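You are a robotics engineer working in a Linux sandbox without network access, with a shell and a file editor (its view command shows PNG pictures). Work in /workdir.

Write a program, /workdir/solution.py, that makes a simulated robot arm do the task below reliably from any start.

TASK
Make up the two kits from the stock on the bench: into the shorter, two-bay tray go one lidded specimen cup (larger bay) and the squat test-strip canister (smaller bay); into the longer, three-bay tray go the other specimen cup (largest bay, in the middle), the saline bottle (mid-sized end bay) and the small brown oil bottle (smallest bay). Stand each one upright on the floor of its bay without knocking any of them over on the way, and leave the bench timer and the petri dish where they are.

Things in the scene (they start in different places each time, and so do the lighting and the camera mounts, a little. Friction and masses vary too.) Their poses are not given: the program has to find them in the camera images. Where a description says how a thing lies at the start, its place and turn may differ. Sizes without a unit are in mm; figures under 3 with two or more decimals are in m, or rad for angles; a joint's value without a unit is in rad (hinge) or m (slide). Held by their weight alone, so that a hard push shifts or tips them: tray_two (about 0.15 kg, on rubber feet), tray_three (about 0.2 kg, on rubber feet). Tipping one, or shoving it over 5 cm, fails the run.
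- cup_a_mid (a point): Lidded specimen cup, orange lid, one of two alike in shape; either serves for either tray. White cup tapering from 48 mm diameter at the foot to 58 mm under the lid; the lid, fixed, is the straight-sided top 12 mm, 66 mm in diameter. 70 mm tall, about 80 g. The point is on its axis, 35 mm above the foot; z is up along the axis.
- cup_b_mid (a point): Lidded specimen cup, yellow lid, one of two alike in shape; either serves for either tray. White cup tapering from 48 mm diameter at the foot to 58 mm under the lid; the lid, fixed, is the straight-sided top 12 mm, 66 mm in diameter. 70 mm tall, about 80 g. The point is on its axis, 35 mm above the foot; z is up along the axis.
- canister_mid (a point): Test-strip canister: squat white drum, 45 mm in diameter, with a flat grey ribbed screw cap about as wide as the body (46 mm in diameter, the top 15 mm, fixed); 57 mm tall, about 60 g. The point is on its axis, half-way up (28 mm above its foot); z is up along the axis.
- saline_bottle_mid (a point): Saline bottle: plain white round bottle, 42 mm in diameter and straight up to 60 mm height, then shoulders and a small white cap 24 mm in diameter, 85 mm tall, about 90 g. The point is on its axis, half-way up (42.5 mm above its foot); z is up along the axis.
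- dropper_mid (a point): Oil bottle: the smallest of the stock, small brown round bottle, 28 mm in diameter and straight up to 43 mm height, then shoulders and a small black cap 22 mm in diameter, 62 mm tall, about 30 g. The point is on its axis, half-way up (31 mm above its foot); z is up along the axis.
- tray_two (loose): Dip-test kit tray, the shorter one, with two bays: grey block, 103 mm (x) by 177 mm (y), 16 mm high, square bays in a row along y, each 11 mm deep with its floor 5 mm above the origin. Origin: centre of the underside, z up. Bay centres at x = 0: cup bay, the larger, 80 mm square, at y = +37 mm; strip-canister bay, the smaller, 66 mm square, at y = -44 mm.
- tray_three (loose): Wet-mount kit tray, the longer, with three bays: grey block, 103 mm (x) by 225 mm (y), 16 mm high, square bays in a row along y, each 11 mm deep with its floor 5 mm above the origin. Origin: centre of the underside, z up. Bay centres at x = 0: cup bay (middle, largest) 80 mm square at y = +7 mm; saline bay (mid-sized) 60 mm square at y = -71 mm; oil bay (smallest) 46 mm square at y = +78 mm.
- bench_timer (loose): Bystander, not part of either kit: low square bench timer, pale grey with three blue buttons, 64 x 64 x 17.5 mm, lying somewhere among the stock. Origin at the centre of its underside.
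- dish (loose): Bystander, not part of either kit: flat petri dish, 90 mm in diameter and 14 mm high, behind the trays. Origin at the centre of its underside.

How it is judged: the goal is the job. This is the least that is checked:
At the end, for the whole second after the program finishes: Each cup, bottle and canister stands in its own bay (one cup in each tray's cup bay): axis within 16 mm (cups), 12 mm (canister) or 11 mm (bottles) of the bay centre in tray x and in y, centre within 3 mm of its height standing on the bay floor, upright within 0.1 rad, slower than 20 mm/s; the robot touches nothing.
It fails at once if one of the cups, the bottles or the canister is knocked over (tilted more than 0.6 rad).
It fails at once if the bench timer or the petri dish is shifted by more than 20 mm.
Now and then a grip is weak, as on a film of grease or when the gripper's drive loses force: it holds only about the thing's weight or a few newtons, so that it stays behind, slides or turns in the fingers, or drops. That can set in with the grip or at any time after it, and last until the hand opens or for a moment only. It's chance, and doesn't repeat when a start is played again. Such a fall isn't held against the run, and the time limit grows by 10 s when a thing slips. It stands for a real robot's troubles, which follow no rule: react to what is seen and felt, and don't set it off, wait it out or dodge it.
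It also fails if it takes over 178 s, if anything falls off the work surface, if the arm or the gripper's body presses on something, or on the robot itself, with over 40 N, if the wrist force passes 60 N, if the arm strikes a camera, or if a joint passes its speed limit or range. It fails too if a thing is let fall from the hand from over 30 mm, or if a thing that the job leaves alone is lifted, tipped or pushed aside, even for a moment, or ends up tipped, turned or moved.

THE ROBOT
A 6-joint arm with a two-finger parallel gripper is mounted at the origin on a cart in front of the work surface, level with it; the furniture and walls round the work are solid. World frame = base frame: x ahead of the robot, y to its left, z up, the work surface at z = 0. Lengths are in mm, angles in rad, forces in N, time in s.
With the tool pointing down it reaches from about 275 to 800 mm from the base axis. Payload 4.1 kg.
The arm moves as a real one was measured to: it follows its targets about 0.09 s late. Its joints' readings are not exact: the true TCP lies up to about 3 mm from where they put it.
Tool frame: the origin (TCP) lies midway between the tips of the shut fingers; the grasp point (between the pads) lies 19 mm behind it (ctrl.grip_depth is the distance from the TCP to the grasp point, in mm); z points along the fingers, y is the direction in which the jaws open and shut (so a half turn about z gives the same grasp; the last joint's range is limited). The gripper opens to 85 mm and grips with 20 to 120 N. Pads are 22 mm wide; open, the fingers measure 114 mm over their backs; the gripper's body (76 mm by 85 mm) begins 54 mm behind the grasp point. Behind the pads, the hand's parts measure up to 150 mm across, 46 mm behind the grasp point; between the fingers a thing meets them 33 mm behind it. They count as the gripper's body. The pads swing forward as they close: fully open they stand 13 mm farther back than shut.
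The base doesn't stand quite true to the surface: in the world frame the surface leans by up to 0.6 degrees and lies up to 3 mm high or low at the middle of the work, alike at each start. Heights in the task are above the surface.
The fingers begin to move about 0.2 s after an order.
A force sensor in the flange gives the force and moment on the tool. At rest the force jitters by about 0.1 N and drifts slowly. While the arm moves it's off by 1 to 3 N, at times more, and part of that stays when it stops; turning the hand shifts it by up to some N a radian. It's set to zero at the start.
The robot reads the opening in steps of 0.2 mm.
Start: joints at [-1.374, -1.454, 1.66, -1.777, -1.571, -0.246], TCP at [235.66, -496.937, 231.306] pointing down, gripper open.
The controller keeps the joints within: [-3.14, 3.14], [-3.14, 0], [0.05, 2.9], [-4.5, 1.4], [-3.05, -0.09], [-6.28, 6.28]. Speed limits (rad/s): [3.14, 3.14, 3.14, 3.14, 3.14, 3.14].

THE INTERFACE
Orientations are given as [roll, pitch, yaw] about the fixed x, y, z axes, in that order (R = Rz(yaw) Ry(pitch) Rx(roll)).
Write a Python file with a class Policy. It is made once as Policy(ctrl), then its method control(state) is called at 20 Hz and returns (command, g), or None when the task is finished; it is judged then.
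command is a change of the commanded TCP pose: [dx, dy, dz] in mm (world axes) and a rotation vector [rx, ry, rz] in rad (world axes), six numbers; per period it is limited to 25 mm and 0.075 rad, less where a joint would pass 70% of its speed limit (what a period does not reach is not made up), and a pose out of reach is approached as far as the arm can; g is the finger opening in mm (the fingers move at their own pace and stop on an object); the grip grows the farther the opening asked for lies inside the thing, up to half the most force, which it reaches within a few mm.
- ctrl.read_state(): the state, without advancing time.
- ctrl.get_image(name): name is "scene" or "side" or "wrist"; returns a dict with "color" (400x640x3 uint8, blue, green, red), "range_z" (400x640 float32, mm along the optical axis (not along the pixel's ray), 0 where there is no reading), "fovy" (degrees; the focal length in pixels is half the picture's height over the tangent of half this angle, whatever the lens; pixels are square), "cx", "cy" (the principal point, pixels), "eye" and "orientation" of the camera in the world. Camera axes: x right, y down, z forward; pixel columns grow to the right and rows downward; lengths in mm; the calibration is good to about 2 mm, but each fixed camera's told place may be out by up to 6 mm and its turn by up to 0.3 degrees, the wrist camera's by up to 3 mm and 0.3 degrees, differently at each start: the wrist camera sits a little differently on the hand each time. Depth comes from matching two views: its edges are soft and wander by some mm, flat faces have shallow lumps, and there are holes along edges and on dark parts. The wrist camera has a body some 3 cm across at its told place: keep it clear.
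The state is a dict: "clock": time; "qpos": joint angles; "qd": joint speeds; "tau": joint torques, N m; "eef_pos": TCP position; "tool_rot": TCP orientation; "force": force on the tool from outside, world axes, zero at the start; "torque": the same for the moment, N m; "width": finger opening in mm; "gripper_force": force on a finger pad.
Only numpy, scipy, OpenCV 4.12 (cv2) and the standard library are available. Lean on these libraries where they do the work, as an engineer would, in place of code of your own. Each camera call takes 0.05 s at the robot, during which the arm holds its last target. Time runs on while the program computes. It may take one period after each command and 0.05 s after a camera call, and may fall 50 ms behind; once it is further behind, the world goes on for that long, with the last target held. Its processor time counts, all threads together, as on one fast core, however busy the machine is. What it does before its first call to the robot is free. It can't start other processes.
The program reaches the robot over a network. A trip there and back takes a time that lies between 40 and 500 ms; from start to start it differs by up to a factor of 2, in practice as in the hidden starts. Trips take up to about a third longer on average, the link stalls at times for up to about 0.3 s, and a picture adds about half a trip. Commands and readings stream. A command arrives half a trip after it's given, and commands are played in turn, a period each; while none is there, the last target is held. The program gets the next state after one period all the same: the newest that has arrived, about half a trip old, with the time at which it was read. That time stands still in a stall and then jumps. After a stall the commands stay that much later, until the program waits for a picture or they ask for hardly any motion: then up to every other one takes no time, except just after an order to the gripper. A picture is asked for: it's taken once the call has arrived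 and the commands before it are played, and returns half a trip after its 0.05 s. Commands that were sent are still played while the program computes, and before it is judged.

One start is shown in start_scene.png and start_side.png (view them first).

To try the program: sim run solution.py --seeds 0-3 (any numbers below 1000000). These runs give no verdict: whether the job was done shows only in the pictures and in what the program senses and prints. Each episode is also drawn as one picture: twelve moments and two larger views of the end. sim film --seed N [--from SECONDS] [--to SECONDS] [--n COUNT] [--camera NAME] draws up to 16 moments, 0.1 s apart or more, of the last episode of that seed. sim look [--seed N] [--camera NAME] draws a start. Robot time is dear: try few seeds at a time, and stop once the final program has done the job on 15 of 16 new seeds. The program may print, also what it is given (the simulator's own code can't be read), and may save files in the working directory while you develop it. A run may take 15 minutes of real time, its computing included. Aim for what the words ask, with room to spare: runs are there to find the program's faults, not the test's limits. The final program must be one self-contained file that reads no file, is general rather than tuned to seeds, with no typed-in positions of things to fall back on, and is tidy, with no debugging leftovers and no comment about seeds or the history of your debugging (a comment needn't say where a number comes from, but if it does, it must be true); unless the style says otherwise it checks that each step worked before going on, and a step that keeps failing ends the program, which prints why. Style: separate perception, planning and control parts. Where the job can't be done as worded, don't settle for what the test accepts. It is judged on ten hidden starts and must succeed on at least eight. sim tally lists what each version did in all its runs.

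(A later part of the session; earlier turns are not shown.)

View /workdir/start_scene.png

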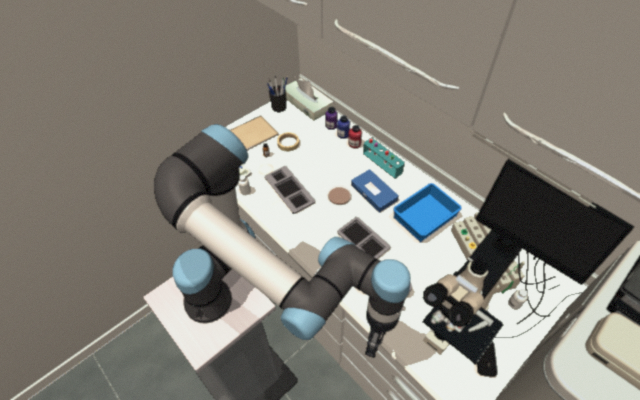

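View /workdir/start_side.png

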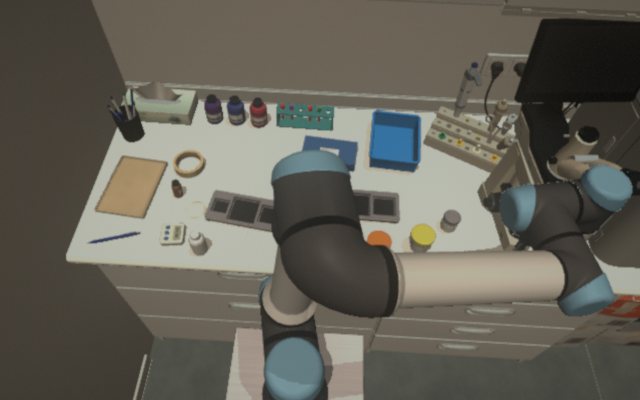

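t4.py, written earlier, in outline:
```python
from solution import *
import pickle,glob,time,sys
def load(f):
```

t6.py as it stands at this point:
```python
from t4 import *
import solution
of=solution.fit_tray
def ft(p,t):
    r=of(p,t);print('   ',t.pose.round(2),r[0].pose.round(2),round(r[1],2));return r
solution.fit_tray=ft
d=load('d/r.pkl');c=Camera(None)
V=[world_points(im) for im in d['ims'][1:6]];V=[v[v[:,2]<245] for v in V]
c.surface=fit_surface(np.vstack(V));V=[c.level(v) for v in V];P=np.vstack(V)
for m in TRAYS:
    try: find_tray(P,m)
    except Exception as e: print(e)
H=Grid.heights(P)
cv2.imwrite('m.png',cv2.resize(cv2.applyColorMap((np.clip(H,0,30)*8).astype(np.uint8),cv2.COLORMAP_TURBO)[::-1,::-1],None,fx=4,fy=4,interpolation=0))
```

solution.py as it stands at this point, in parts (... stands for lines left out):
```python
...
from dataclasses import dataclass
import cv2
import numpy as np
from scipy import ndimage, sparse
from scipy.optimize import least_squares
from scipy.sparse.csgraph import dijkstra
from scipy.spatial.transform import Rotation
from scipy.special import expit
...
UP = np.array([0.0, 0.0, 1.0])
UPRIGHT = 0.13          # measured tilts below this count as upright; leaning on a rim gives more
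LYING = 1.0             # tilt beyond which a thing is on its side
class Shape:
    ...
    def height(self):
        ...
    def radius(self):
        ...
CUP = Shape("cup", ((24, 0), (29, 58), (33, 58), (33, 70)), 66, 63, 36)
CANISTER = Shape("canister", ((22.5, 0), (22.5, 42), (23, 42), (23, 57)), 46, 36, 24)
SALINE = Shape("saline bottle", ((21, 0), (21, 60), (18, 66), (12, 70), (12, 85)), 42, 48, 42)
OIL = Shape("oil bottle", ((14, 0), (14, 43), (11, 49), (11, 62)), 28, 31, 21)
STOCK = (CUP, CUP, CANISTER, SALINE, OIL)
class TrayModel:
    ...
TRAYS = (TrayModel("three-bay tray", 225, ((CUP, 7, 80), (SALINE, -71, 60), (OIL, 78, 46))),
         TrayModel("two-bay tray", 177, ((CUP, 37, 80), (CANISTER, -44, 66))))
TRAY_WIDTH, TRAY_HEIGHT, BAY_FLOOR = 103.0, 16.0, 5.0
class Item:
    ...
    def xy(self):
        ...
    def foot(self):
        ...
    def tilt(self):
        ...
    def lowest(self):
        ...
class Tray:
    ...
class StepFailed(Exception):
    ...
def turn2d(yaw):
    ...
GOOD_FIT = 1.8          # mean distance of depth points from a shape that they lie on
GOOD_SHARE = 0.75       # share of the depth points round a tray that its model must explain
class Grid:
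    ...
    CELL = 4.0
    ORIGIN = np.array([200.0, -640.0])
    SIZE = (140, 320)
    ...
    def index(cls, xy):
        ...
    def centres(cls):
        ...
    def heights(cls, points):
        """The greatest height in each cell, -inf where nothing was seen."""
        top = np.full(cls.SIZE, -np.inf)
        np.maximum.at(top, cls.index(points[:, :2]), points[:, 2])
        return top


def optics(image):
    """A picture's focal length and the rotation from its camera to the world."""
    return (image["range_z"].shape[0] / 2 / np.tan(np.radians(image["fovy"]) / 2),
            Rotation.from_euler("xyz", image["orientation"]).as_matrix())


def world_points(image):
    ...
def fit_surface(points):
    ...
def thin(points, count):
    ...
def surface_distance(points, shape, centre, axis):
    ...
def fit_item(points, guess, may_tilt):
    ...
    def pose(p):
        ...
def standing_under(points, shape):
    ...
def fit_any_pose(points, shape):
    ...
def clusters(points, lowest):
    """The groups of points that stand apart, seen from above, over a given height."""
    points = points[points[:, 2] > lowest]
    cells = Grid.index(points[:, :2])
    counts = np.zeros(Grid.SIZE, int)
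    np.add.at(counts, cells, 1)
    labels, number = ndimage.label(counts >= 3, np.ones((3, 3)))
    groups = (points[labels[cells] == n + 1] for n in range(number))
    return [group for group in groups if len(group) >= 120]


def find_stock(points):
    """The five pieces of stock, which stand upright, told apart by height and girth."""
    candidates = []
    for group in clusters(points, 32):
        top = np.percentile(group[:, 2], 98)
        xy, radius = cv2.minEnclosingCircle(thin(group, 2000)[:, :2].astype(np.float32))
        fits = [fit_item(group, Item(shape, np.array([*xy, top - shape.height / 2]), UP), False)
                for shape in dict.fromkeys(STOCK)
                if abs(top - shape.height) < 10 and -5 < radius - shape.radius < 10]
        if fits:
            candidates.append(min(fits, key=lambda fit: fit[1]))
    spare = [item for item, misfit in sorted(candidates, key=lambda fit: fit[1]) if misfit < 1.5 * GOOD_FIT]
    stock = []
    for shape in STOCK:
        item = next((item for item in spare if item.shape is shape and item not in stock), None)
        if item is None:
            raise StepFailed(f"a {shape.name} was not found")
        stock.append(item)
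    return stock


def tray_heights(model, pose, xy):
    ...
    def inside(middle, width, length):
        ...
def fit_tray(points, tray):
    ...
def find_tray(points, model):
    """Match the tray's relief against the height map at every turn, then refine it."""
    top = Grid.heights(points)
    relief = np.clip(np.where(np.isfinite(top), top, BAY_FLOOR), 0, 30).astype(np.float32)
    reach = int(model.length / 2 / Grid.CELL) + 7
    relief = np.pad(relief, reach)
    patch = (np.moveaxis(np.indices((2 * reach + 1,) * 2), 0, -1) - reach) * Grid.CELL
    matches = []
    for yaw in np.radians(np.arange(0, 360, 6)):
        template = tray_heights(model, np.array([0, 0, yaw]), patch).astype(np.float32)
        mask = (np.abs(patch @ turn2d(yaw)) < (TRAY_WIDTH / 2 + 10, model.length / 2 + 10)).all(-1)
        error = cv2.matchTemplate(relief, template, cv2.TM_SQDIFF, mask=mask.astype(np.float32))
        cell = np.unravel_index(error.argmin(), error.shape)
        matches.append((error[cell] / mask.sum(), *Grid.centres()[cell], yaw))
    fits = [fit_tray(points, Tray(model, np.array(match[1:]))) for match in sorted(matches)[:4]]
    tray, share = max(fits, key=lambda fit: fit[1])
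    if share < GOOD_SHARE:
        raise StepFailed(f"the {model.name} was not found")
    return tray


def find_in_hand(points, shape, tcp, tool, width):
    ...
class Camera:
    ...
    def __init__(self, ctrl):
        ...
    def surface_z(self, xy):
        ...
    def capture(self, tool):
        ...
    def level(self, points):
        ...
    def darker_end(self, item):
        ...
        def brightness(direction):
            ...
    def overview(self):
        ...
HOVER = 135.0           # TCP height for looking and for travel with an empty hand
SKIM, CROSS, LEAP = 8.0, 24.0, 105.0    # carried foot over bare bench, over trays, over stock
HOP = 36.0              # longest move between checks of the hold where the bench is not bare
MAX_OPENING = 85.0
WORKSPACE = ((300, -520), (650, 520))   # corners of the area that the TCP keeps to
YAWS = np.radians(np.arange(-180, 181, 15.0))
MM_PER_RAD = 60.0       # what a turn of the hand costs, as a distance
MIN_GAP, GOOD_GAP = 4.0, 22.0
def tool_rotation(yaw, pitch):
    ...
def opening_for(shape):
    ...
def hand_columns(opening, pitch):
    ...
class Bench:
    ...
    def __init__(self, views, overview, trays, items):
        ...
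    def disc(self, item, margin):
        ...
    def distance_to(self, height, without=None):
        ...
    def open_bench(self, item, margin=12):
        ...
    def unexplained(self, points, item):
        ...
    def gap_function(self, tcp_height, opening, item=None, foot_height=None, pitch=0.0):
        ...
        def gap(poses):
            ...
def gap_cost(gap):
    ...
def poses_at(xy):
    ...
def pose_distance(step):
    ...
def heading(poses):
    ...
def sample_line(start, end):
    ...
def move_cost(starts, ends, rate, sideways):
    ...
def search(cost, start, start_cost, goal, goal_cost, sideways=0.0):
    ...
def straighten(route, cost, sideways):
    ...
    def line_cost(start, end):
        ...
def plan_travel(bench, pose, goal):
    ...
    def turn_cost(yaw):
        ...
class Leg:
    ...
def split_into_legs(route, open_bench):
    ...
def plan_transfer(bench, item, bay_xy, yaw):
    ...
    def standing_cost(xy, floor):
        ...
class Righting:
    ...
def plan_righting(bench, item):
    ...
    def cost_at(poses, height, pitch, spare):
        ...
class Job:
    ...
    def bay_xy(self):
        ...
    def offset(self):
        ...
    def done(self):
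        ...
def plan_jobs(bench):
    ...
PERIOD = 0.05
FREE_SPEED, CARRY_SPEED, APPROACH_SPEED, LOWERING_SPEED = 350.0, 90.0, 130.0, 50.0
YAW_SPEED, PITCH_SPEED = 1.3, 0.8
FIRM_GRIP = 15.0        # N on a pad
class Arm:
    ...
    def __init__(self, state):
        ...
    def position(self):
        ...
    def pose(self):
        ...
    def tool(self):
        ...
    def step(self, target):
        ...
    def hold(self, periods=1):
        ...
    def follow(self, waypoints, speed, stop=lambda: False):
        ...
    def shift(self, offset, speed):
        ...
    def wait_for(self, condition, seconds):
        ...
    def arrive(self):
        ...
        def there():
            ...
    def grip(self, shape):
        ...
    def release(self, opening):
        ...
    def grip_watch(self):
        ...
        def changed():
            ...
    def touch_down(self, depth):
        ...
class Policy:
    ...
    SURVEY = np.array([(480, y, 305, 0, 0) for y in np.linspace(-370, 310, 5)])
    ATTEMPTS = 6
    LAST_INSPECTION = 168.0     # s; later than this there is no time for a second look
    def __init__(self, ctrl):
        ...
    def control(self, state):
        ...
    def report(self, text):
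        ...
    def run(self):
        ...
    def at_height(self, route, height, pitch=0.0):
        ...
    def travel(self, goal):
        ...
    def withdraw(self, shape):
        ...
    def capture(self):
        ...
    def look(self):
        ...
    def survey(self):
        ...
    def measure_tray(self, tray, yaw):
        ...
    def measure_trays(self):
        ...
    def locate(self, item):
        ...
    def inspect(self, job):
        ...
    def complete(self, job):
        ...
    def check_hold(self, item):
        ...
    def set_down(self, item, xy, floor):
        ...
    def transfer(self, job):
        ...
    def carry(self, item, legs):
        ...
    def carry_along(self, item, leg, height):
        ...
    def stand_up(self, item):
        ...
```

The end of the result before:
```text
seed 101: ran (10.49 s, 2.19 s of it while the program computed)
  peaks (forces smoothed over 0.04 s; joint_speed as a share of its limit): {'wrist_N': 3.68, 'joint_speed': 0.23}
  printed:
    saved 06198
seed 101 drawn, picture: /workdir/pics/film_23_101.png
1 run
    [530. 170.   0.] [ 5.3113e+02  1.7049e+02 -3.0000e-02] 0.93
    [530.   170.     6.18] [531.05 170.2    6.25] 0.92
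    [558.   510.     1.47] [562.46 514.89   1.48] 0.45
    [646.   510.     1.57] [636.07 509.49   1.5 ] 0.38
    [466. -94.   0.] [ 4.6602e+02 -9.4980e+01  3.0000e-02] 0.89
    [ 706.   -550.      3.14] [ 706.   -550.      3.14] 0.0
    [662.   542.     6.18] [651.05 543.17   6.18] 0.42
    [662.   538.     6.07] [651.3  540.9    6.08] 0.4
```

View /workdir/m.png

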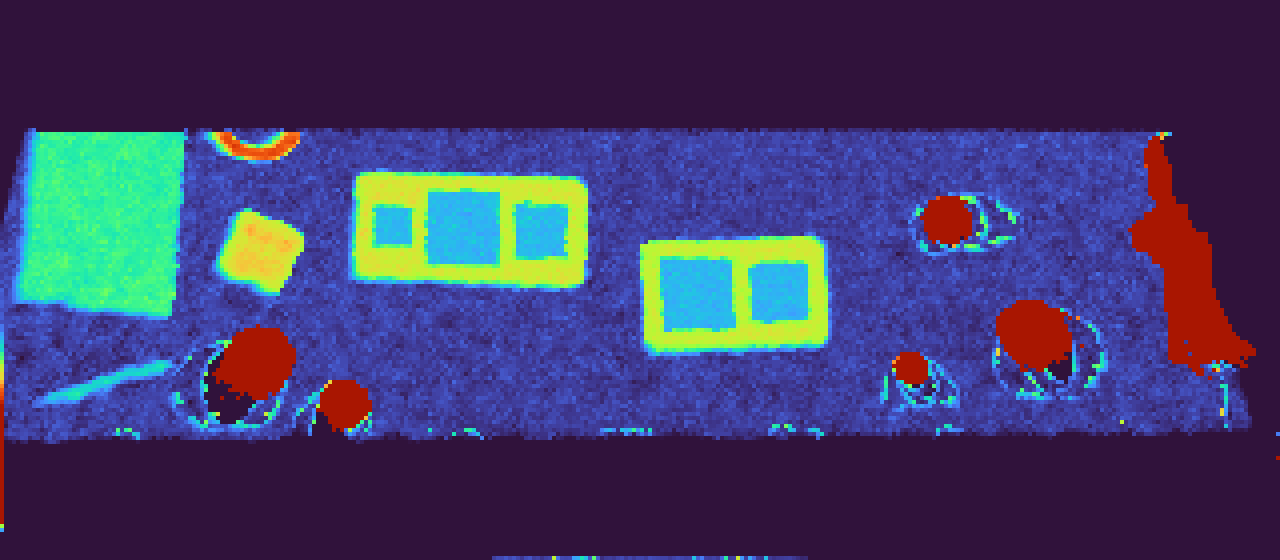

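```bash
cd /workdir; python3 - <<'E'
s=open('solution.py').read()
def rep(a,b):
    global s
    assert s.count(a)==1,a
    s=s.replace(a,b)
rep('''    top = Grid.heights(points)
    relief = np.clip(np.where(np.isfinite(top), top, BAY_FLOOR), 0, 30).astype(np.float32)
    reach = int(model.length / 2 / Grid.CELL) + 7
    relief = np.pad(relief, reach)
''','''    counts = Grid.sums(points, 1)
    mean = Grid.sums(points, points[:, 2]) / np.maximum(counts, 1)
    # Holes in the surveyed area are mostly dark bay floors; beyond it nothing may match.
    too_high = 2 * TRAY_HEIGHT
    unseen = np.where(ndimage.binary_closing(counts > 0, iterations=8), BAY_FLOOR, too_high)
    relief = np.clip(np.where(counts > 0, mean, unseen), 0, too_high).astype(np.float32)
    reach = int(model.length / 2 / Grid.CELL) + 7
    relief = np.pad(relief, reach, constant_values=too_high)
''')
rep('''        return top

''','''        return top

    @classmethod
    def sums(cls, points, values):
        """Per cell, the sum of the values of the points in it."""
        total = np.zeros(cls.SIZE)
        np.add.at(total, cls.index(points[:, :2]), values)
        return total

''')
rep('''    counts = np.zeros(Grid.SIZE, int)
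    np.add.at(counts, cells, 1)
    labels, number = ndimage.label(counts >= 3,''','''    labels, number = ndimage.label(Grid.sums(points, 1) >= 3,''')
rep("sorted(matches)[:4]]","sorted(matches)[:6]]")
open('solution.py','w').write(s)
E
cat > t6.py <<'E'
from t4 import *
import solution,builtins
def so(m,**k):
    r=builtins.sorted(m,**k)
    if not k:
        best=r[0];oth=next((x for x in r if np.hypot(x[1]-best[1],x[2]-best[2])>30),None)
        flip=next((x for x in r if np.cos(x[3]-best[3])<0),None)
        print('  best %.1f flipped %.1f elsewhere %s'%(best[0],flip[0],oth and round(oth[0],1)),end=' ')
    return r
solution.sorted=so
of=solution.fit_item
for f in sorted(glob.glob('d/r*.pkl')):
    d=load(f);c=Camera(None)
    V=[world_points(im) for im in d['ims'][1:6] if im['st']['eef_pos'][2]>250];V=[v[v[:,2]<220] for v in V]
    c.surface=fit_surface(np.vstack(V));V=[c.level(v) for v in V];P=np.vstack(V)
    for m in TRAYS: t=find_tray(P,m);print(t.pose.round(2),round(fit_tray(P,t)[1],2))
    o=[]
    for it in find_stock(P):
        g=min(clusters(P,32),key=lambda g:np.linalg.norm(g[:,:2].mean(0)-it.xy))
        o.append((it.shape.name[:3],round(cv2.minEnclosingCircle(thin(g,2000)[:,:2].astype(np.float32))[1]-it.shape.radius,1),round(fit_item(g,it,False)[1],2),len(g)))
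    print(o)
E
OMP_NUM_THREADS=1 python3 t6.py
```

```text
  best 6.0 flipped 14.0 elsewhere 41.4 [ 4.3945e+02 -9.1980e+01  1.4000e-01] 0.93
  best 2.9 flipped 12.5 elsewhere 39.5 [4.6559e+02 1.6596e+02 1.3000e-01] 0.95
[('cup', 2.9, 0.74, 4733), ('cup', 1.3, 0.81, 7069), ('can', 2.0, 0.85, 2808), ('sal', 1.4, 0.92, 3172), ('oil', 3.2, 0.89, 1365)]
  best 4.2 flipped 12.7 elsewhere 35.2 [443.29 167.76   6.19] 0.92
  best 4.7 flipped 13.6 elsewhere 14.9 [ 5.0485e+02 -1.2007e+02  3.0000e-02] 0.93
[('cup', 2.4, 0.77, 7925), ('cup', 2.6, 0.8, 4318), ('can', 3.0, 0.84, 4019), ('sal', 0.1, 0.83, 2402), ('oil', 2.4, 0.91, 1062)]
  best 4.7 flipped 13.7 elsewhere 44.7 [ 5.3115e+02  1.7029e+02 -3.0000e-02] 0.92
  best 3.4 flipped 12.1 elsewhere 15.6 [ 4.6602e+02 -9.4980e+01  3.0000e-02] 0.89
[('cup', 2.5, 0.78, 6490), ('cup', 4.1, 0.86, 7455), ('can', 3.3, 0.93, 3661), ('sal', 3.1, 1.08, 5299), ('oil', 0.8, 1.06, 1464)]
  best 5.5 flipped 13.9 elsewhere 45.0 [4.8457e+02 1.7158e+02 1.3000e-01] 0.94
  best 4.1 flipped 12.9 elsewhere 36.6 [ 4.6017e+02 -1.2133e+02  9.0000e-02] 0.91
[('cup', 2.7, 0.8, 8540), ('cup', 4.1, 0.84, 6752), ('can', 3.6, 0.84, 3464), ('sal', 1.3, 0.91, 3309), ('oil', 1.5, 1.13, 1611)]
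  best 4.3 flipped 12.9 elsewhere 50.7 [ 5.2915e+02 -1.0391e+02 -1.3000e-01] 0.95
  best 4.4 flipped 13.0 elsewhere 39.7 [ 4.3577e+02  1.5626e+02 -1.2000e-01] 0.92
[('cup', 4.9, 0.77, 7758), ('cup', 2.6, 0.79, 7393), ('can', 3.9, 0.77, 4888), ('sal', 1.2, 0.87, 4209), ('oil', 1.8, 0.79, 1020)]
  best 4.3 flipped 13.2 elsewhere 45.6 [ 4.3383e+02 -1.3017e+02 -3.0000e-02] 0.91
  best 2.8 flipped 12.4 elsewhere 17.3 [5.2486e+02 1.9313e+02 9.0000e-02] 0.94
[('cup', 2.8, 0.78, 8425), ('cup', 4.8, 0.81, 8979), ('can', 4.0, 0.98, 4119), ('sal', 2.0, 0.96, 3238), ('oil', 2.2, 1.03, 1602)]
  best 7.9 flipped 15.2 elsewhere 44.9 [ 5.4523e+02 -9.5890e+01 -5.0000e-02] 0.92
  best 5.2 flipped 13.8 elsewhere 37.7 [ 4.4044e+02  1.2935e+02 -4.0000e-02] 0.91
[('cup', 1.8, 0.8, 8433), ('cup', 1.0, 0.85, 10476), ('can', 3.1, 0.84, 3459), ('sal', 1.4, 0.91, 4652), ('oil', 2.8, 1.06, 1724)]
  best 4.2 flipped 13.0 elsewhere 41.2 [4.7517e+02 8.6000e+01 7.0000e-02] 0.92
  best 4.3 flipped 13.3 elsewhere 13.0 [ 524.41 -159.32    6.27] 0.92
[('cup', 1.8, 0.79, 6573), ('cup', 3.1, 0.84, 6274), ('can', 3.4, 0.89, 2493), ('sal', 1.4, 0.94, 4089), ('oil', 0.3, 0.88, 721)]
  best 1.6 flipped 10.8 elsewhere 32.1 [ 5.3374e+02 -9.4340e+01 -1.0000e-01] 0.91
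  best 3.3 flipped 12.6 elsewhere 37.3 [ 5.3361e+02  1.7951e+02 -1.2000e-01] 0.92
[('cup', 1.7, 0.82, 8716), ('cup', 3.7, 0.94, 11275), ('can', 4.2, 0.81, 4150), ('sal', 3.0, 1.0, 4480), ('oil', 1.9, 0.84, 1095)]
```

```bash
cd /workdir; sed -i 's/-5 < radius - shape.radius < 10\]/-5 < radius - shape.radius < 16]/' solution.py; OMP_NUM_THREADS=1 python3 t6.py | grep -c "cup"; sim run solution.py --seeds 200-203
```

```text
9
seed 200: ran (135.71 s, 3.65 s of it while the program computed)
  peaks (forces smoothed over 0.04 s; joint_speed as a share of its limit): {'wrist_N': 10.27, 'joint_speed': 0.47}
  printed:
    [ 130.1 s] saline bottle stands in its bay of the three-bay tray, off centre by [1.6 1.4] mm
    [ 131.1 s] cup stands in its bay of the three-bay tray, off centre by [-1.4 -0.8] mm
    [ 132.0 s] oil bottle stands in its bay of the three-bay tray, off centre by [-0.7  0.6] mm
    [ 133.3 s] canister stands in its bay of the two-bay tray, off centre by [0.7 0.5] mm
    [ 134.3 s] cup stands in its bay of the two-bay tray, off centre by [2.3 0.7] mm
    [ 134.3 s] both kits are made up
seed 201: ran (148.55 s, 3.99 s of it while the program computed)
  peaks (forces smoothed over 0.04 s; joint_speed as a share of its limit): {'wrist_N': 11.07, 'joint_speed': 0.46}
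  printed:
    [  30.5 s] oil bottle: the hold was poor, so it was set down
    [  35.9 s] oil bottle: the hold was poor, so it was set down
    [  44.2 s] oil bottle: the hold was poor, so it was set down
    [ 142.8 s] saline bottle stands in its bay of the three-bay tray, off centre by [0.2 0.3] mm
    [ 143.8 s] cup stands in its bay of the three-bay tray, off centre by [-0.2  1.2] mm
    [ 144.9 s] oil bottle stands in its bay of the three-bay tray, off centre by [-0.4 -1. ] mm
    [ 146.1 s] canister stands in its bay of the two-bay tray, off centre by [0.8 0.4] mm
    [ 147.1 s] cup stands in its bay of the two-bay tray, off centre by [-2.6  0.1] mm
    [ 147.1 s] both kits are made up
seed 202: ran (131.67 s, 3.73 s of it while the program computed)
  peaks (forces smoothed over 0.04 s; joint_speed as a share of its limit): {'wrist_N': 13.99, 'joint_speed': 0.45}
  printed:
    [ 125.8 s] saline bottle stands in its bay of the three-bay tray, off centre by [1.2 1.4] mm
    [ 126.9 s] cup stands in its bay of the three-bay tray, off centre by [ 4.5 -1.2] mm
    [ 127.9 s] oil bottle stands in its bay of the three-bay tray, off centre by [-2.3  1.4] mm
    [ 129.2 s] canister stands in its bay of the two-bay tray, off centre by [1.7 1. ] mm
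    [ 130.2 s] cup stands in its bay of the two-bay tray, off centre by [-2.4  1.4] mm
    [ 130.2 s] both kits are made up
seed 203: ran (117.2 s, 3.92 s of it while the program computed)
  peaks (forces smoothed over 0.04 s; joint_speed as a share of its limit): {'wrist_N': 12.54, 'joint_speed': 0.46}
  printed:
    [ 111.5 s] saline bottle stands in its bay of the three-bay tray, off centre by [ 1.3 -0.6] mm
    [ 112.6 s] cup stands in its bay of the three-bay tray, off centre by [ 2.3 -0.4] mm
    [ 113.7 s] oil bottle stands in its bay of the three-bay tray, off centre by [-0.4 -0.2] mm
    [ 114.8 s] canister stands in its bay of the two-bay tray, off centre by [0.6 0.5] mm
    [ 115.8 s] cup stands in its bay of the two-bay tray, off centre by [2.5 0.7] mm
    [ 115.8 s] both kits are made up
seed 200 drawn, picture: /workdir/pics/film_27_200.png
seed 201 drawn, picture: /workdir/pics/film_27_201.png
seed 202 drawn, picture: /workdir/pics/film_27_202.png
seed 203 drawn, picture: /workdir/pics/film_27_203.png
4 run
```

```bash
cd /workdir; sim film --seed 201 --from 22 --to 46 --n 16 --camera wrist; (cat solution.py devtail.py; cat <<'E'
_D=Policy
class Policy(_D):
    def run(s):
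        yield from s.survey(); yield from s.measure_trays()
        yield from s.complete(plan_jobs(s.bench)[0])
E
) > dev.py; sim run dev.py --seeds 201; ls -t pics | head -3
```

View /workdir/pics/film_27_201.png

```text
picture: /workdir/pics/part_4_201.png
seed 201: ran (43.3 s, 3.18 s of it while the program computed)
  peaks (forces smoothed over 0.04 s; joint_speed as a share of its limit): {'wrist_N': 10.53, 'joint_speed': 0.46}
  printed:
    [   7.4 s] trays [array([ 488.09, -158.51,    6.3 ]), array([481.11, 112.12,   0.03])] items [('cup', array([ 370.98, -300.6 ])), ('cup', array([ 444.91, -388.68])), ('can', array([409.69, 334.39])), ('sal', array([489.57, 374.06])), ('oil', array([399.81, 253.49]))]
    [  17.3 s] mount [-0.44  0.33  0.  ]
    [  19.4 s]   #9 located oil bottle foot [400.33 255.14  -0.43] tilt 0.000
    [  22.2 s]   #10 held foot [400.61 254.69  -0.03] relx 0.5 tilt 0.000 w 27.2 f 2 yaw -1.05
    [  22.2 s] oil bottle: the hold was poor, so it was set down
    [  24.1 s]   #11 located oil bottle foot [399.68 255.7   -0.25] tilt 0.000
    [  25.0 s]   #12 located oil bottle foot [400.04 255.48  -0.46] tilt 0.000
    [  28.0 s]   #13 held foot [400.23 255.14   7.94] relx 0.4 tilt 0.000 w 25.5 f 59 yaw -1.05
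    [  33.7 s]   #14 held foot [428.15 -22.71  23.58] relx 0.4 tilt 0.000 w 25.5 f 59 yaw 0.79
    [  35.0 s]   #15 held foot [449.32 -43.07  23.57] relx 0.4 tilt 0.000 w 25.5 f 59 yaw 0.79
    [  36.2 s]   #16 held foot [468.45 -61.34  23.53] relx 0.5 tilt 0.000 w 25.5 f 59 yaw 0.79
    [  37.2 s]   #17 held foot [487.41 -79.74  23.47] relx 0.5 tilt 0.000 w 25.5 f 59 yaw 0.79
    [  41.9 s]   #18 located oil bottle foot [487.37 -79.75   4.71] tilt 0.000
    saved 20894
seed 201 drawn, picture: /workdir/pics/film_28_201.png
1 run
film_28_201.png
part_4_201.png
film_27_203.png
```

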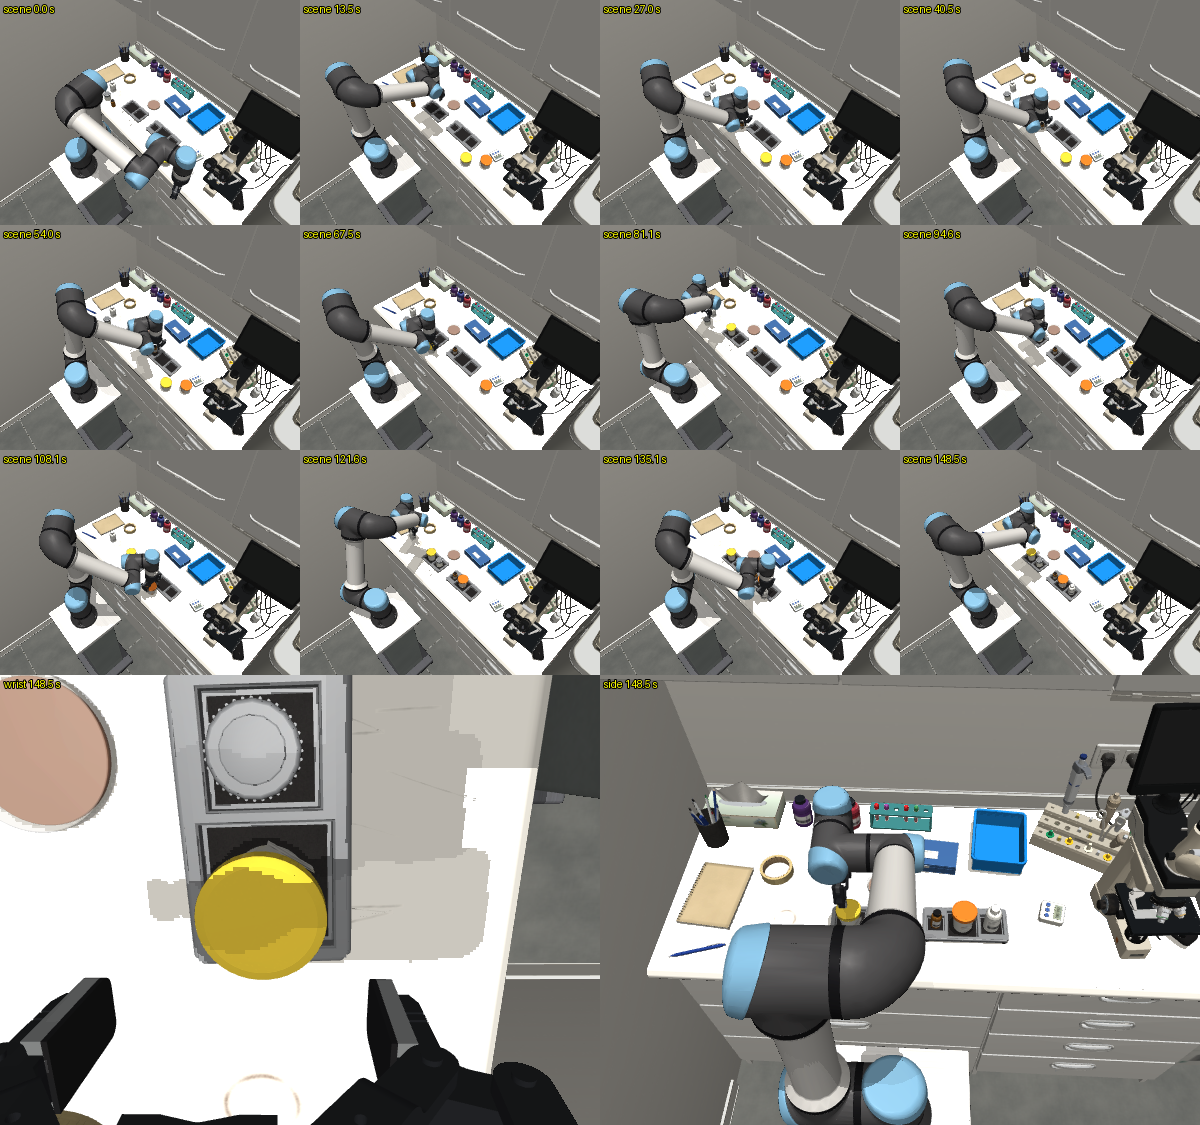

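```bash
cd /workdir; sim run solution.py --seeds 204-209 | sed 's/ stands in its bay of the//'
```

```text
seed 204: ran (118.97 s, 4.01 s of it while the program computed)
  peaks (forces smoothed over 0.04 s; joint_speed as a share of its limit): {'wrist_N': 13.05, 'joint_speed': 0.45}
  printed:
    [  97.1 s] saline bottle: the hold was poor, so it was set down
    [ 112.9 s] saline bottle three-bay tray, off centre by [1.4 0.2] mm
    [ 113.9 s] cup three-bay tray, off centre by [ 2. -0.] mm
    [ 115.0 s] oil bottle three-bay tray, off centre by [-1.1  0.7] mm
    [ 116.5 s] canister two-bay tray, off centre by [ 1.2 -0.1] mm
    [ 117.5 s] cup two-bay tray, off centre by [0.9 0.9] mm
    [ 117.5 s] both kits are made up
seed 205: ran (134.26 s, 4.42 s of it while the program computed)
  peaks (forces smoothed over 0.04 s; joint_speed as a share of its limit): {'wrist_N': 10.98, 'joint_speed': 0.47}
  printed:
    [ 128.4 s] saline bottle three-bay tray, off centre by [ 1.  -0.4] mm
    [ 129.4 s] cup three-bay tray, off centre by [-1.   0.7] mm
    [ 130.6 s] oil bottle three-bay tray, off centre by [-0.8 -0.2] mm
    [ 131.7 s] canister two-bay tray, off centre by [ 1.1 -0.8] mm
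    [ 132.8 s] cup two-bay tray, off centre by [-0.4  1.9] mm
    [ 132.8 s] both kits are made up
seed 206: ran (122.59 s, 4.39 s of it while the program computed)
  peaks (forces smoothed over 0.04 s; joint_speed as a share of its limit): {'wrist_N': 10.57, 'joint_speed': 0.46}
  printed:
    [  44.2 s] cup: the hold was poor, so it was set down
    [ 116.8 s] saline bottle three-bay tray, off centre by [1.4 0.5] mm
    [ 117.9 s] cup three-bay tray, off centre by [ 0.2 -1.6] mm
    [ 118.8 s] oil bottle three-bay tray, off centre by [-2.2  0.1] mm
    [ 120.1 s] canister two-bay tray, off centre by [0.9 0.5] mm
    [ 121.1 s] cup two-bay tray, off centre by [-1.1  2.9] mm
    [ 121.1 s] both kits are made up
seed 207: ran (112.4 s, 5.02 s of it while the program computed)
  peaks (forces smoothed over 0.04 s; joint_speed as a share of its limit): {'wrist_N': 14.05, 'joint_speed': 0.46}
  printed:
    [ 106.4 s] saline bottle three-bay tray, off centre by [1.7 0.9] mm
    [ 107.5 s] cup three-bay tray, off centre by [ 1.1 -1.1] mm
    [ 108.4 s] oil bottle three-bay tray, off centre by [0.  0.8] mm
    [ 110.0 s] canister two-bay tray, off centre by [ 0.7 -0.9] mm
    [ 111.0 s] cup two-bay tray, off centre by [-1.3  2.3] mm
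    [ 111.0 s] both kits are made up
seed 208: ran (125.23 s, 4.28 s of it while the program computed)
  peaks (forces smoothed over 0.04 s; joint_speed as a share of its limit): {'wrist_N': 15.0, 'joint_speed': 0.47}
  printed:
    [  40.7 s] cup: the hold was poor, so it was set down
    [  45.6 s] cup: the hold was poor, so it was set down
    [ 119.7 s] saline bottle three-bay tray, off centre by [ 1.  -0.2] mm
    [ 120.6 s] cup three-bay tray, off centre by [-0.6  1.1] mm
    [ 121.5 s] oil bottle three-bay tray, off centre by [-0.6 -0.5] mm
    [ 122.9 s] canister two-bay tray, off centre by [ 0.5 -0.6] mm
    [ 123.8 s] cup two-bay tray, off centre by [1.7 2. ] mm
    [ 123.8 s] both kits are made up
seed 209: ran (143.17 s, 5.7 s of it while the program computed)
  peaks (forces smoothed over 0.04 s; joint_speed as a share of its limit): {'wrist_N': 15.73, 'joint_speed': 0.46}
  printed:
    [  31.6 s] cup: the hold was poor, so it was set down
    [  37.1 s] cup: the hold was poor, so it was set down
    [  76.5 s] oil bottle: it keeps sinking in the fingers
    [ 137.2 s] canister two-bay tray, off centre by [2.3 0.2] mm
    [ 138.3 s] cup two-bay tray, off centre by [ 0.8 -0.9] mm
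    [ 139.7 s] saline bottle three-bay tray, off centre by [1.5 0.9] mm
    [ 140.7 s] cup three-bay tray, off centre by [-0.5  0.7] mm
    [ 141.8 s] oil bottle three-bay tray, off centre by [-0.6  1.2] mm
    [ 141.8 s] both kits are made up
seed 204 drawn, picture: /workdir/pics/film_34_204.png
seed 205 drawn, picture: /workdir/pics/film_34_205.png
seed 206 drawn, picture: /workdir/pics/film_34_206.png
seed 207 drawn, picture: /workdir/pics/film_34_207.png
seed 208 drawn, picture: /workdir/pics/film_34_208.png
seed 209 drawn, picture: /workdir/pics/film_34_209.png
6 run
```

```bash
cd /workdir; sim film --seed 209 --from 72 --to 86 --n 16 --camera wrist; sim run solution.py --seeds 210-215 | sed 's/ stands in its bay of the//'
```

View /workdir/pics/part_5_209.png

```text
picture: /workdir/pics/part_5_209.png
seed 210: ran (131.18 s, 3.47 s of it while the program computed)
  peaks (forces smoothed over 0.04 s; joint_speed as a share of its limit): {'wrist_N': 10.34, 'joint_speed': 0.46}
  printed:
    [ 125.4 s] canister two-bay tray, off centre by [ 0.2 -1.2] mm
    [ 126.4 s] cup two-bay tray, off centre by [-2.4  0.7] mm
    [ 127.7 s] saline bottle three-bay tray, off centre by [ 0.4 -0.4] mm
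    [ 128.8 s] cup three-bay tray, off centre by [1.4 1.1] mm
    [ 129.8 s] oil bottle three-bay tray, off centre by [-1.4 -1. ] mm
    [ 129.8 s] both kits are made up
seed 211: ran (115.58 s, 3.82 s of it while the program computed)
  peaks (forces smoothed over 0.04 s; joint_speed as a share of its limit): {'wrist_N': 13.16, 'joint_speed': 0.46}
  printed:
    [ 110.0 s] saline bottle three-bay tray, off centre by [0.3 0.7] mm
    [ 111.0 s] cup three-bay tray, off centre by [ 2.2 -1.7] mm
    [ 112.1 s] oil bottle three-bay tray, off centre by [-0.3  1.1] mm
    [ 113.2 s] canister two-bay tray, off centre by [0.6 0.2] mm
    [ 114.2 s] cup two-bay tray, off centre by [-1.1 -0.1] mm
    [ 114.2 s] both kits are made up
seed 212: ran (125.32 s, 3.7 s of it while the program computed)
  peaks (forces smoothed over 0.04 s; joint_speed as a share of its limit): {'wrist_N': 13.22, 'joint_speed': 0.48}
  printed:
    [  25.2 s] oil bottle: the hold was poor, so it was set down
    [ 119.7 s] canister two-bay tray, off centre by [ 1.  -0.2] mm
    [ 120.7 s] cup two-bay tray, off centre by [-1.1  1.6] mm
    [ 121.9 s] saline bottle three-bay tray, off centre by [1.1 0.1] mm
    [ 122.9 s] cup three-bay tray, off centre by [2.1 1.6] mm
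    [ 123.9 s] oil bottle three-bay tray, off centre by [-0.6  0.5] mm
    [ 123.9 s] both kits are made up
seed 213: ran (126.75 s, 4.71 s of it while the program computed)
  peaks (forces smoothed over 0.04 s; joint_speed as a share of its limit): {'wrist_N': 10.14, 'joint_speed': 0.46}
  printed:
    [  21.8 s] oil bottle: the hold was poor, so it was set down
    [ 121.2 s] canister two-bay tray, off centre by [1.6 0.7] mm
    [ 122.1 s] cup two-bay tray, off centre by [-1.8  1.4] mm
    [ 123.5 s] saline bottle three-bay tray, off centre by [0.5 0.2] mm
    [ 124.5 s] cup three-bay tray, off centre by [-3.1  0.9] mm
    [ 125.4 s] oil bottle three-bay tray, off centre by [ 0.4 -0.5] mm
    [ 125.4 s] both kits are made up
seed 214: ran (138.57 s, 3.88 s of it while the program computed)
  peaks (forces smoothed over 0.04 s; joint_speed as a share of its limit): {'wrist_N': 12.88, 'joint_speed': 0.48}
  printed:
    [  90.1 s] oil bottle: the hold was poor, so it was set down
    [ 132.5 s] saline bottle three-bay tray, off centre by [0.9 0.3] mm
    [ 133.6 s] cup three-bay tray, off centre by [1.  2.6] mm
    [ 134.7 s] oil bottle three-bay tray, off centre by [-0.1  0.5] mm
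    [ 136.1 s] canister two-bay tray, off centre by [0.1 0. ] mm
    [ 137.2 s] cup two-bay tray, off centre by [0.3 1.5] mm
    [ 137.2 s] both kits are made up
seed 215: ran (137.48 s, 3.98 s of it while the program computed)
  peaks (forces smoothed over 0.04 s; joint_speed as a share of its limit): {'wrist_N': 11.31, 'joint_speed': 0.47}
  printed:
    [  42.5 s] cup: the hold was poor, so it was set down
    [ 132.1 s] saline bottle three-bay tray, off centre by [ 1.5 -0. ] mm
    [ 133.1 s] cup three-bay tray, off centre by [ 1.2 -0.6] mm
    [ 134.1 s] oil bottle three-bay tray, off centre by [0.4 1.4] mm
    [ 135.2 s] canister two-bay tray, off centre by [ 2.7 -0.4] mm
    [ 136.1 s] cup two-bay tray, off centre by [-0.6  2.2] mm
    [ 136.1 s] both kits are made up
seed 210 drawn, picture: /workdir/pics/film_40_210.png
seed 211 drawn, picture: /workdir/pics/film_40_211.png
seed 212 drawn, picture: /workdir/pics/film_40_212.png
seed 213 drawn, picture: /workdir/pics/film_40_213.png
seed 214 drawn, picture: /workdir/pics/film_40_214.png
seed 215 drawn, picture: /workdir/pics/film_40_215.png
6 run
```

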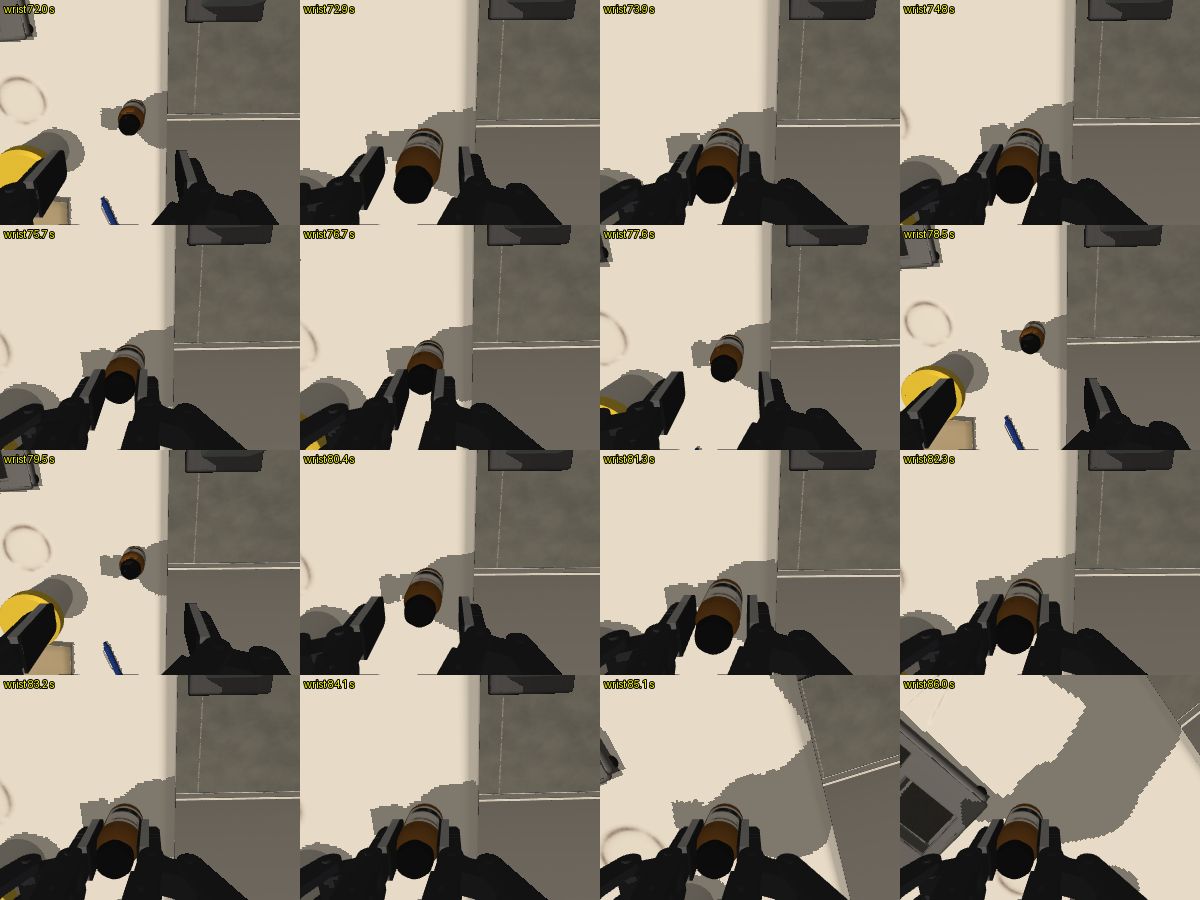

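```bash
cd /workdir; python3 - <<'E'
import cv2,numpy as np
T=[]
for s in range(200,216):
    n=27 if s<204 else 34 if s<210 else 40
    I=cv2.imread(f'pics/film_{n}_{s}.png')
    a=cv2.resize(I[75:185,95:225],None,fx=1.7,fy=1.7,interpolation=cv2.INTER_CUBIC)
    b=cv2.resize(I[525:635,995:1125],None,fx=1.7,fy=1.7,interpolation=cv2.INTER_CUBIC)
    c=I[810:997,720:1090].copy();cv2.putText(c,str(s),(2,180),0,.6,(0,0,255),2)
    T.append(np.hstack([a,b,c]))
cv2.imwrite('m.png',np.vstack([np.hstack(T[i:i+2]) for i in range(0,16,2)]))
E
sim tally; grep -n -i -E "seed|debug|pickle|open\(" solution.py; wc -l solution.py; python3 -m pyflakes solution.py 2>&1 | head
```

View /workdir/m.png

```text
versions 1-5: 10 runs
version 6, devf.py: 1 runs, on seeds 7; peak wrist force 12 N, highest fall 33 mm, largest shift of a thing to be left alone 0 mm
version 7, devf.py: 1 runs, on seeds 6; peak wrist force 12 N, highest fall 29 mm, largest shift of a thing to be left alone 0 mm
version 8, devf.py: 1 runs, on seeds 6; peak wrist force 15 N, highest fall 2 mm, largest shift of a thing to be left alone 0 mm
version 9, devf.py: 1 runs, on seeds 8; peak wrist force 15 N, highest fall 9 mm, largest shift of a thing to be left alone 0 mm
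version 10, devt.py: 1 runs, on seeds 9; peak wrist force 6 N, highest fall 1 mm, largest shift of a thing to be left alone 0 mm
version 11, devt.py: 1 runs, on seeds 4; peak wrist force 10 N, highest fall 2 mm, largest shift of a thing to be left alone 0 mm
version 12, devt.py: 1 runs, on seeds 4; peak wrist force 8 N, highest fall 0 mm, largest shift of a thing to be left alone 0 mm
version 13, devt.py: 1 runs, on seeds 4; peak wrist force 12 N, highest fall 2 mm, largest shift of a thing to be left alone 0 mm
version 14, solution.py: 4 runs, on seeds 100-103; peak wrist force 13 N, highest fall 0 mm, largest shift of a thing to be left alone 0 mm
version 15, dev.py: 1 runs, on seeds 101; peak wrist force 4 N, highest fall 0 mm, largest shift of a thing to be left alone 0 mm
version 16, solution.py as it stands: 16 runs, on seeds 200-215; peak wrist force 16 N, highest fall 12 mm, largest shift of a thing to be left alone 0 mm
version 17, dev.py: 1 runs, on seeds 201; peak wrist force 10 N, highest fall 0 mm, largest shift of a thing to be left alone 0 mm
1067 solution.py
```

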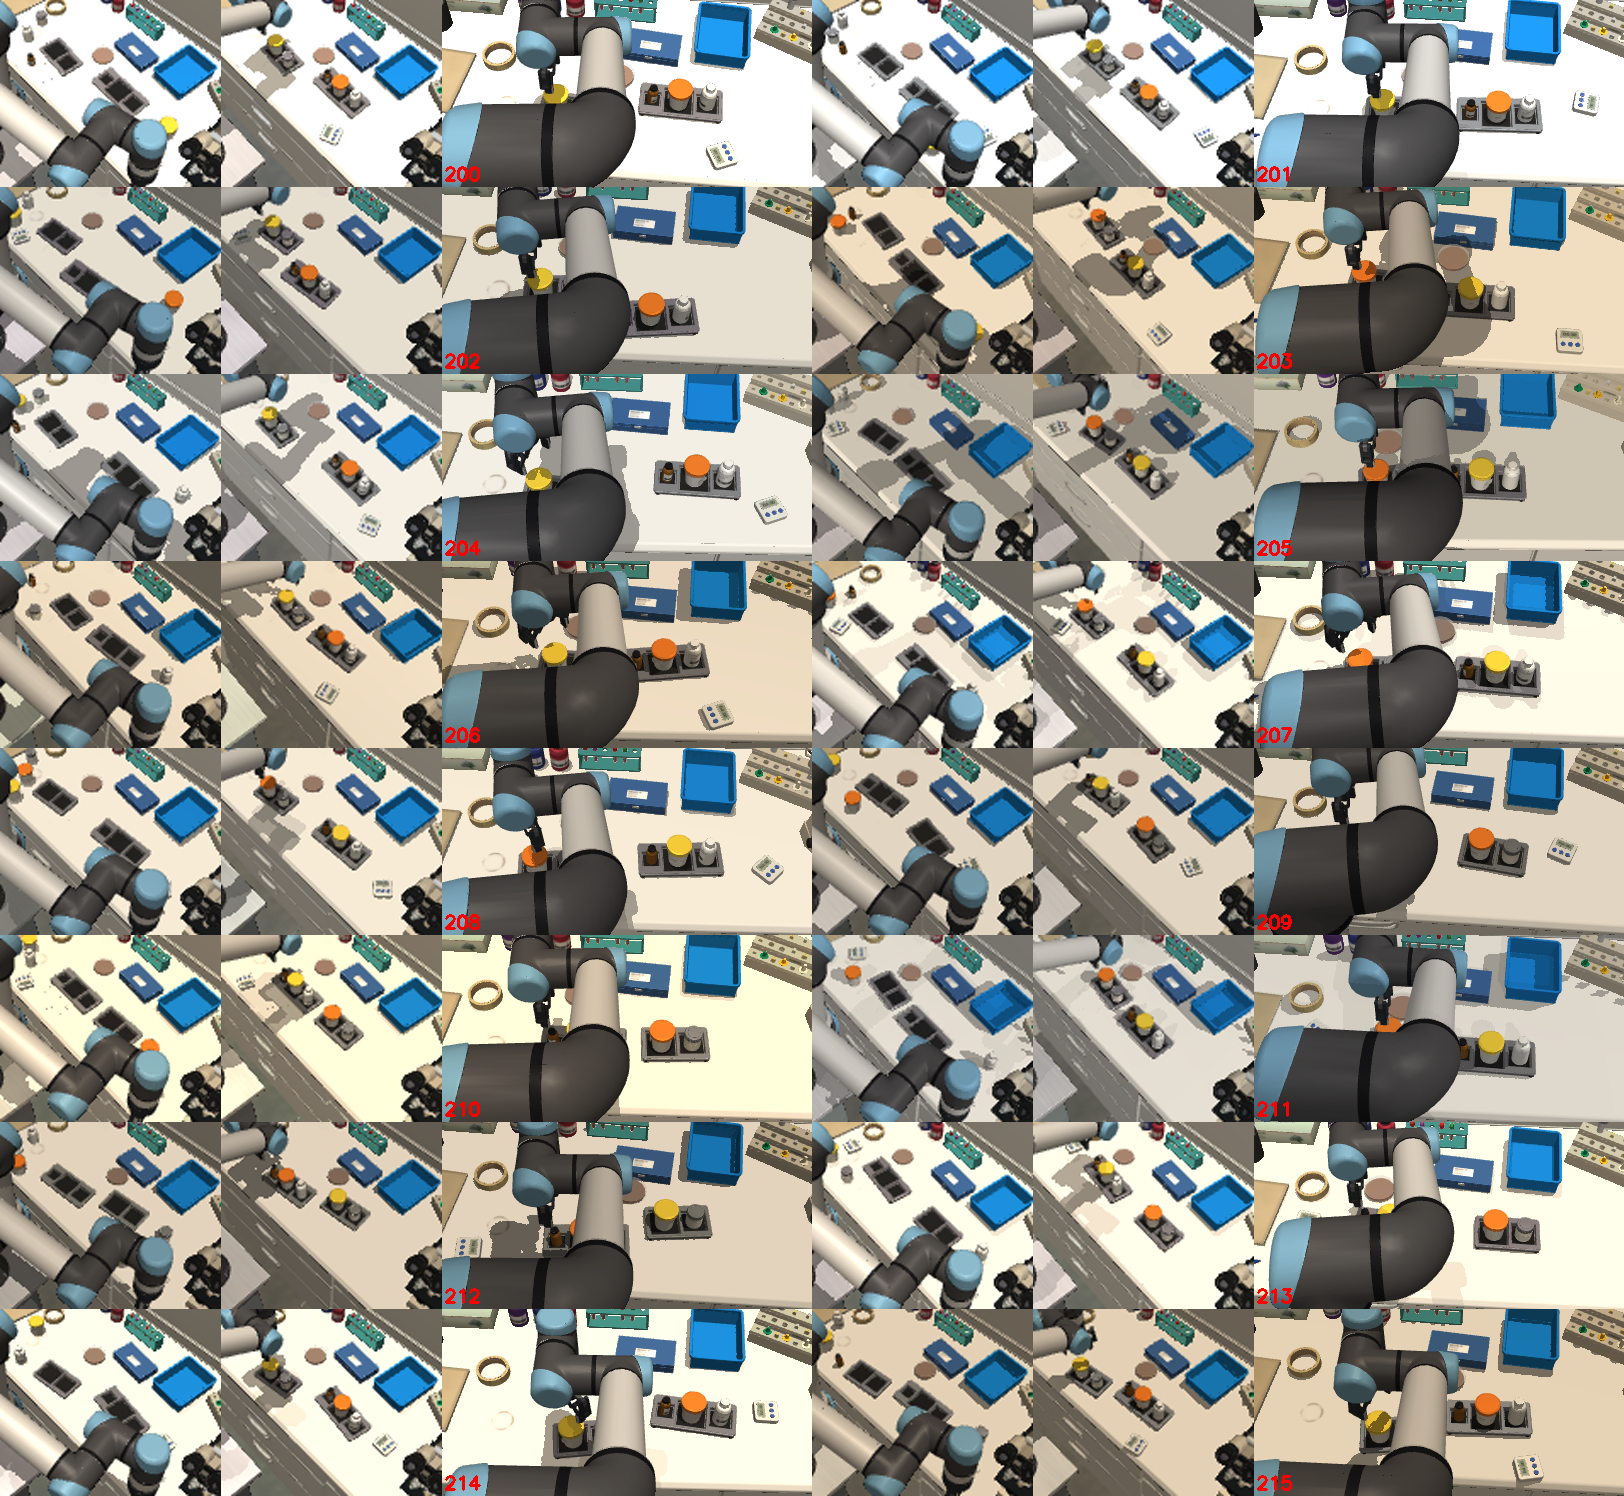

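```bash
cd /workdir; rm -rf d __pycache__ p0.py p1.py part1.py part2.py dev*.py faults.py topple.py t[1-6].py u.py v.py l.py o.txt m.png m2.png; ls; sim tally | grep "as it stands"
```

```text
pics
solution.py
start_scene.png
start_side.png
version 16, solution.py as it stands: 16 runs, on seeds 200-215; peak wrist force 16 N, highest fall 12 mm, largest shift of a thing to be left alone 0 mm
```

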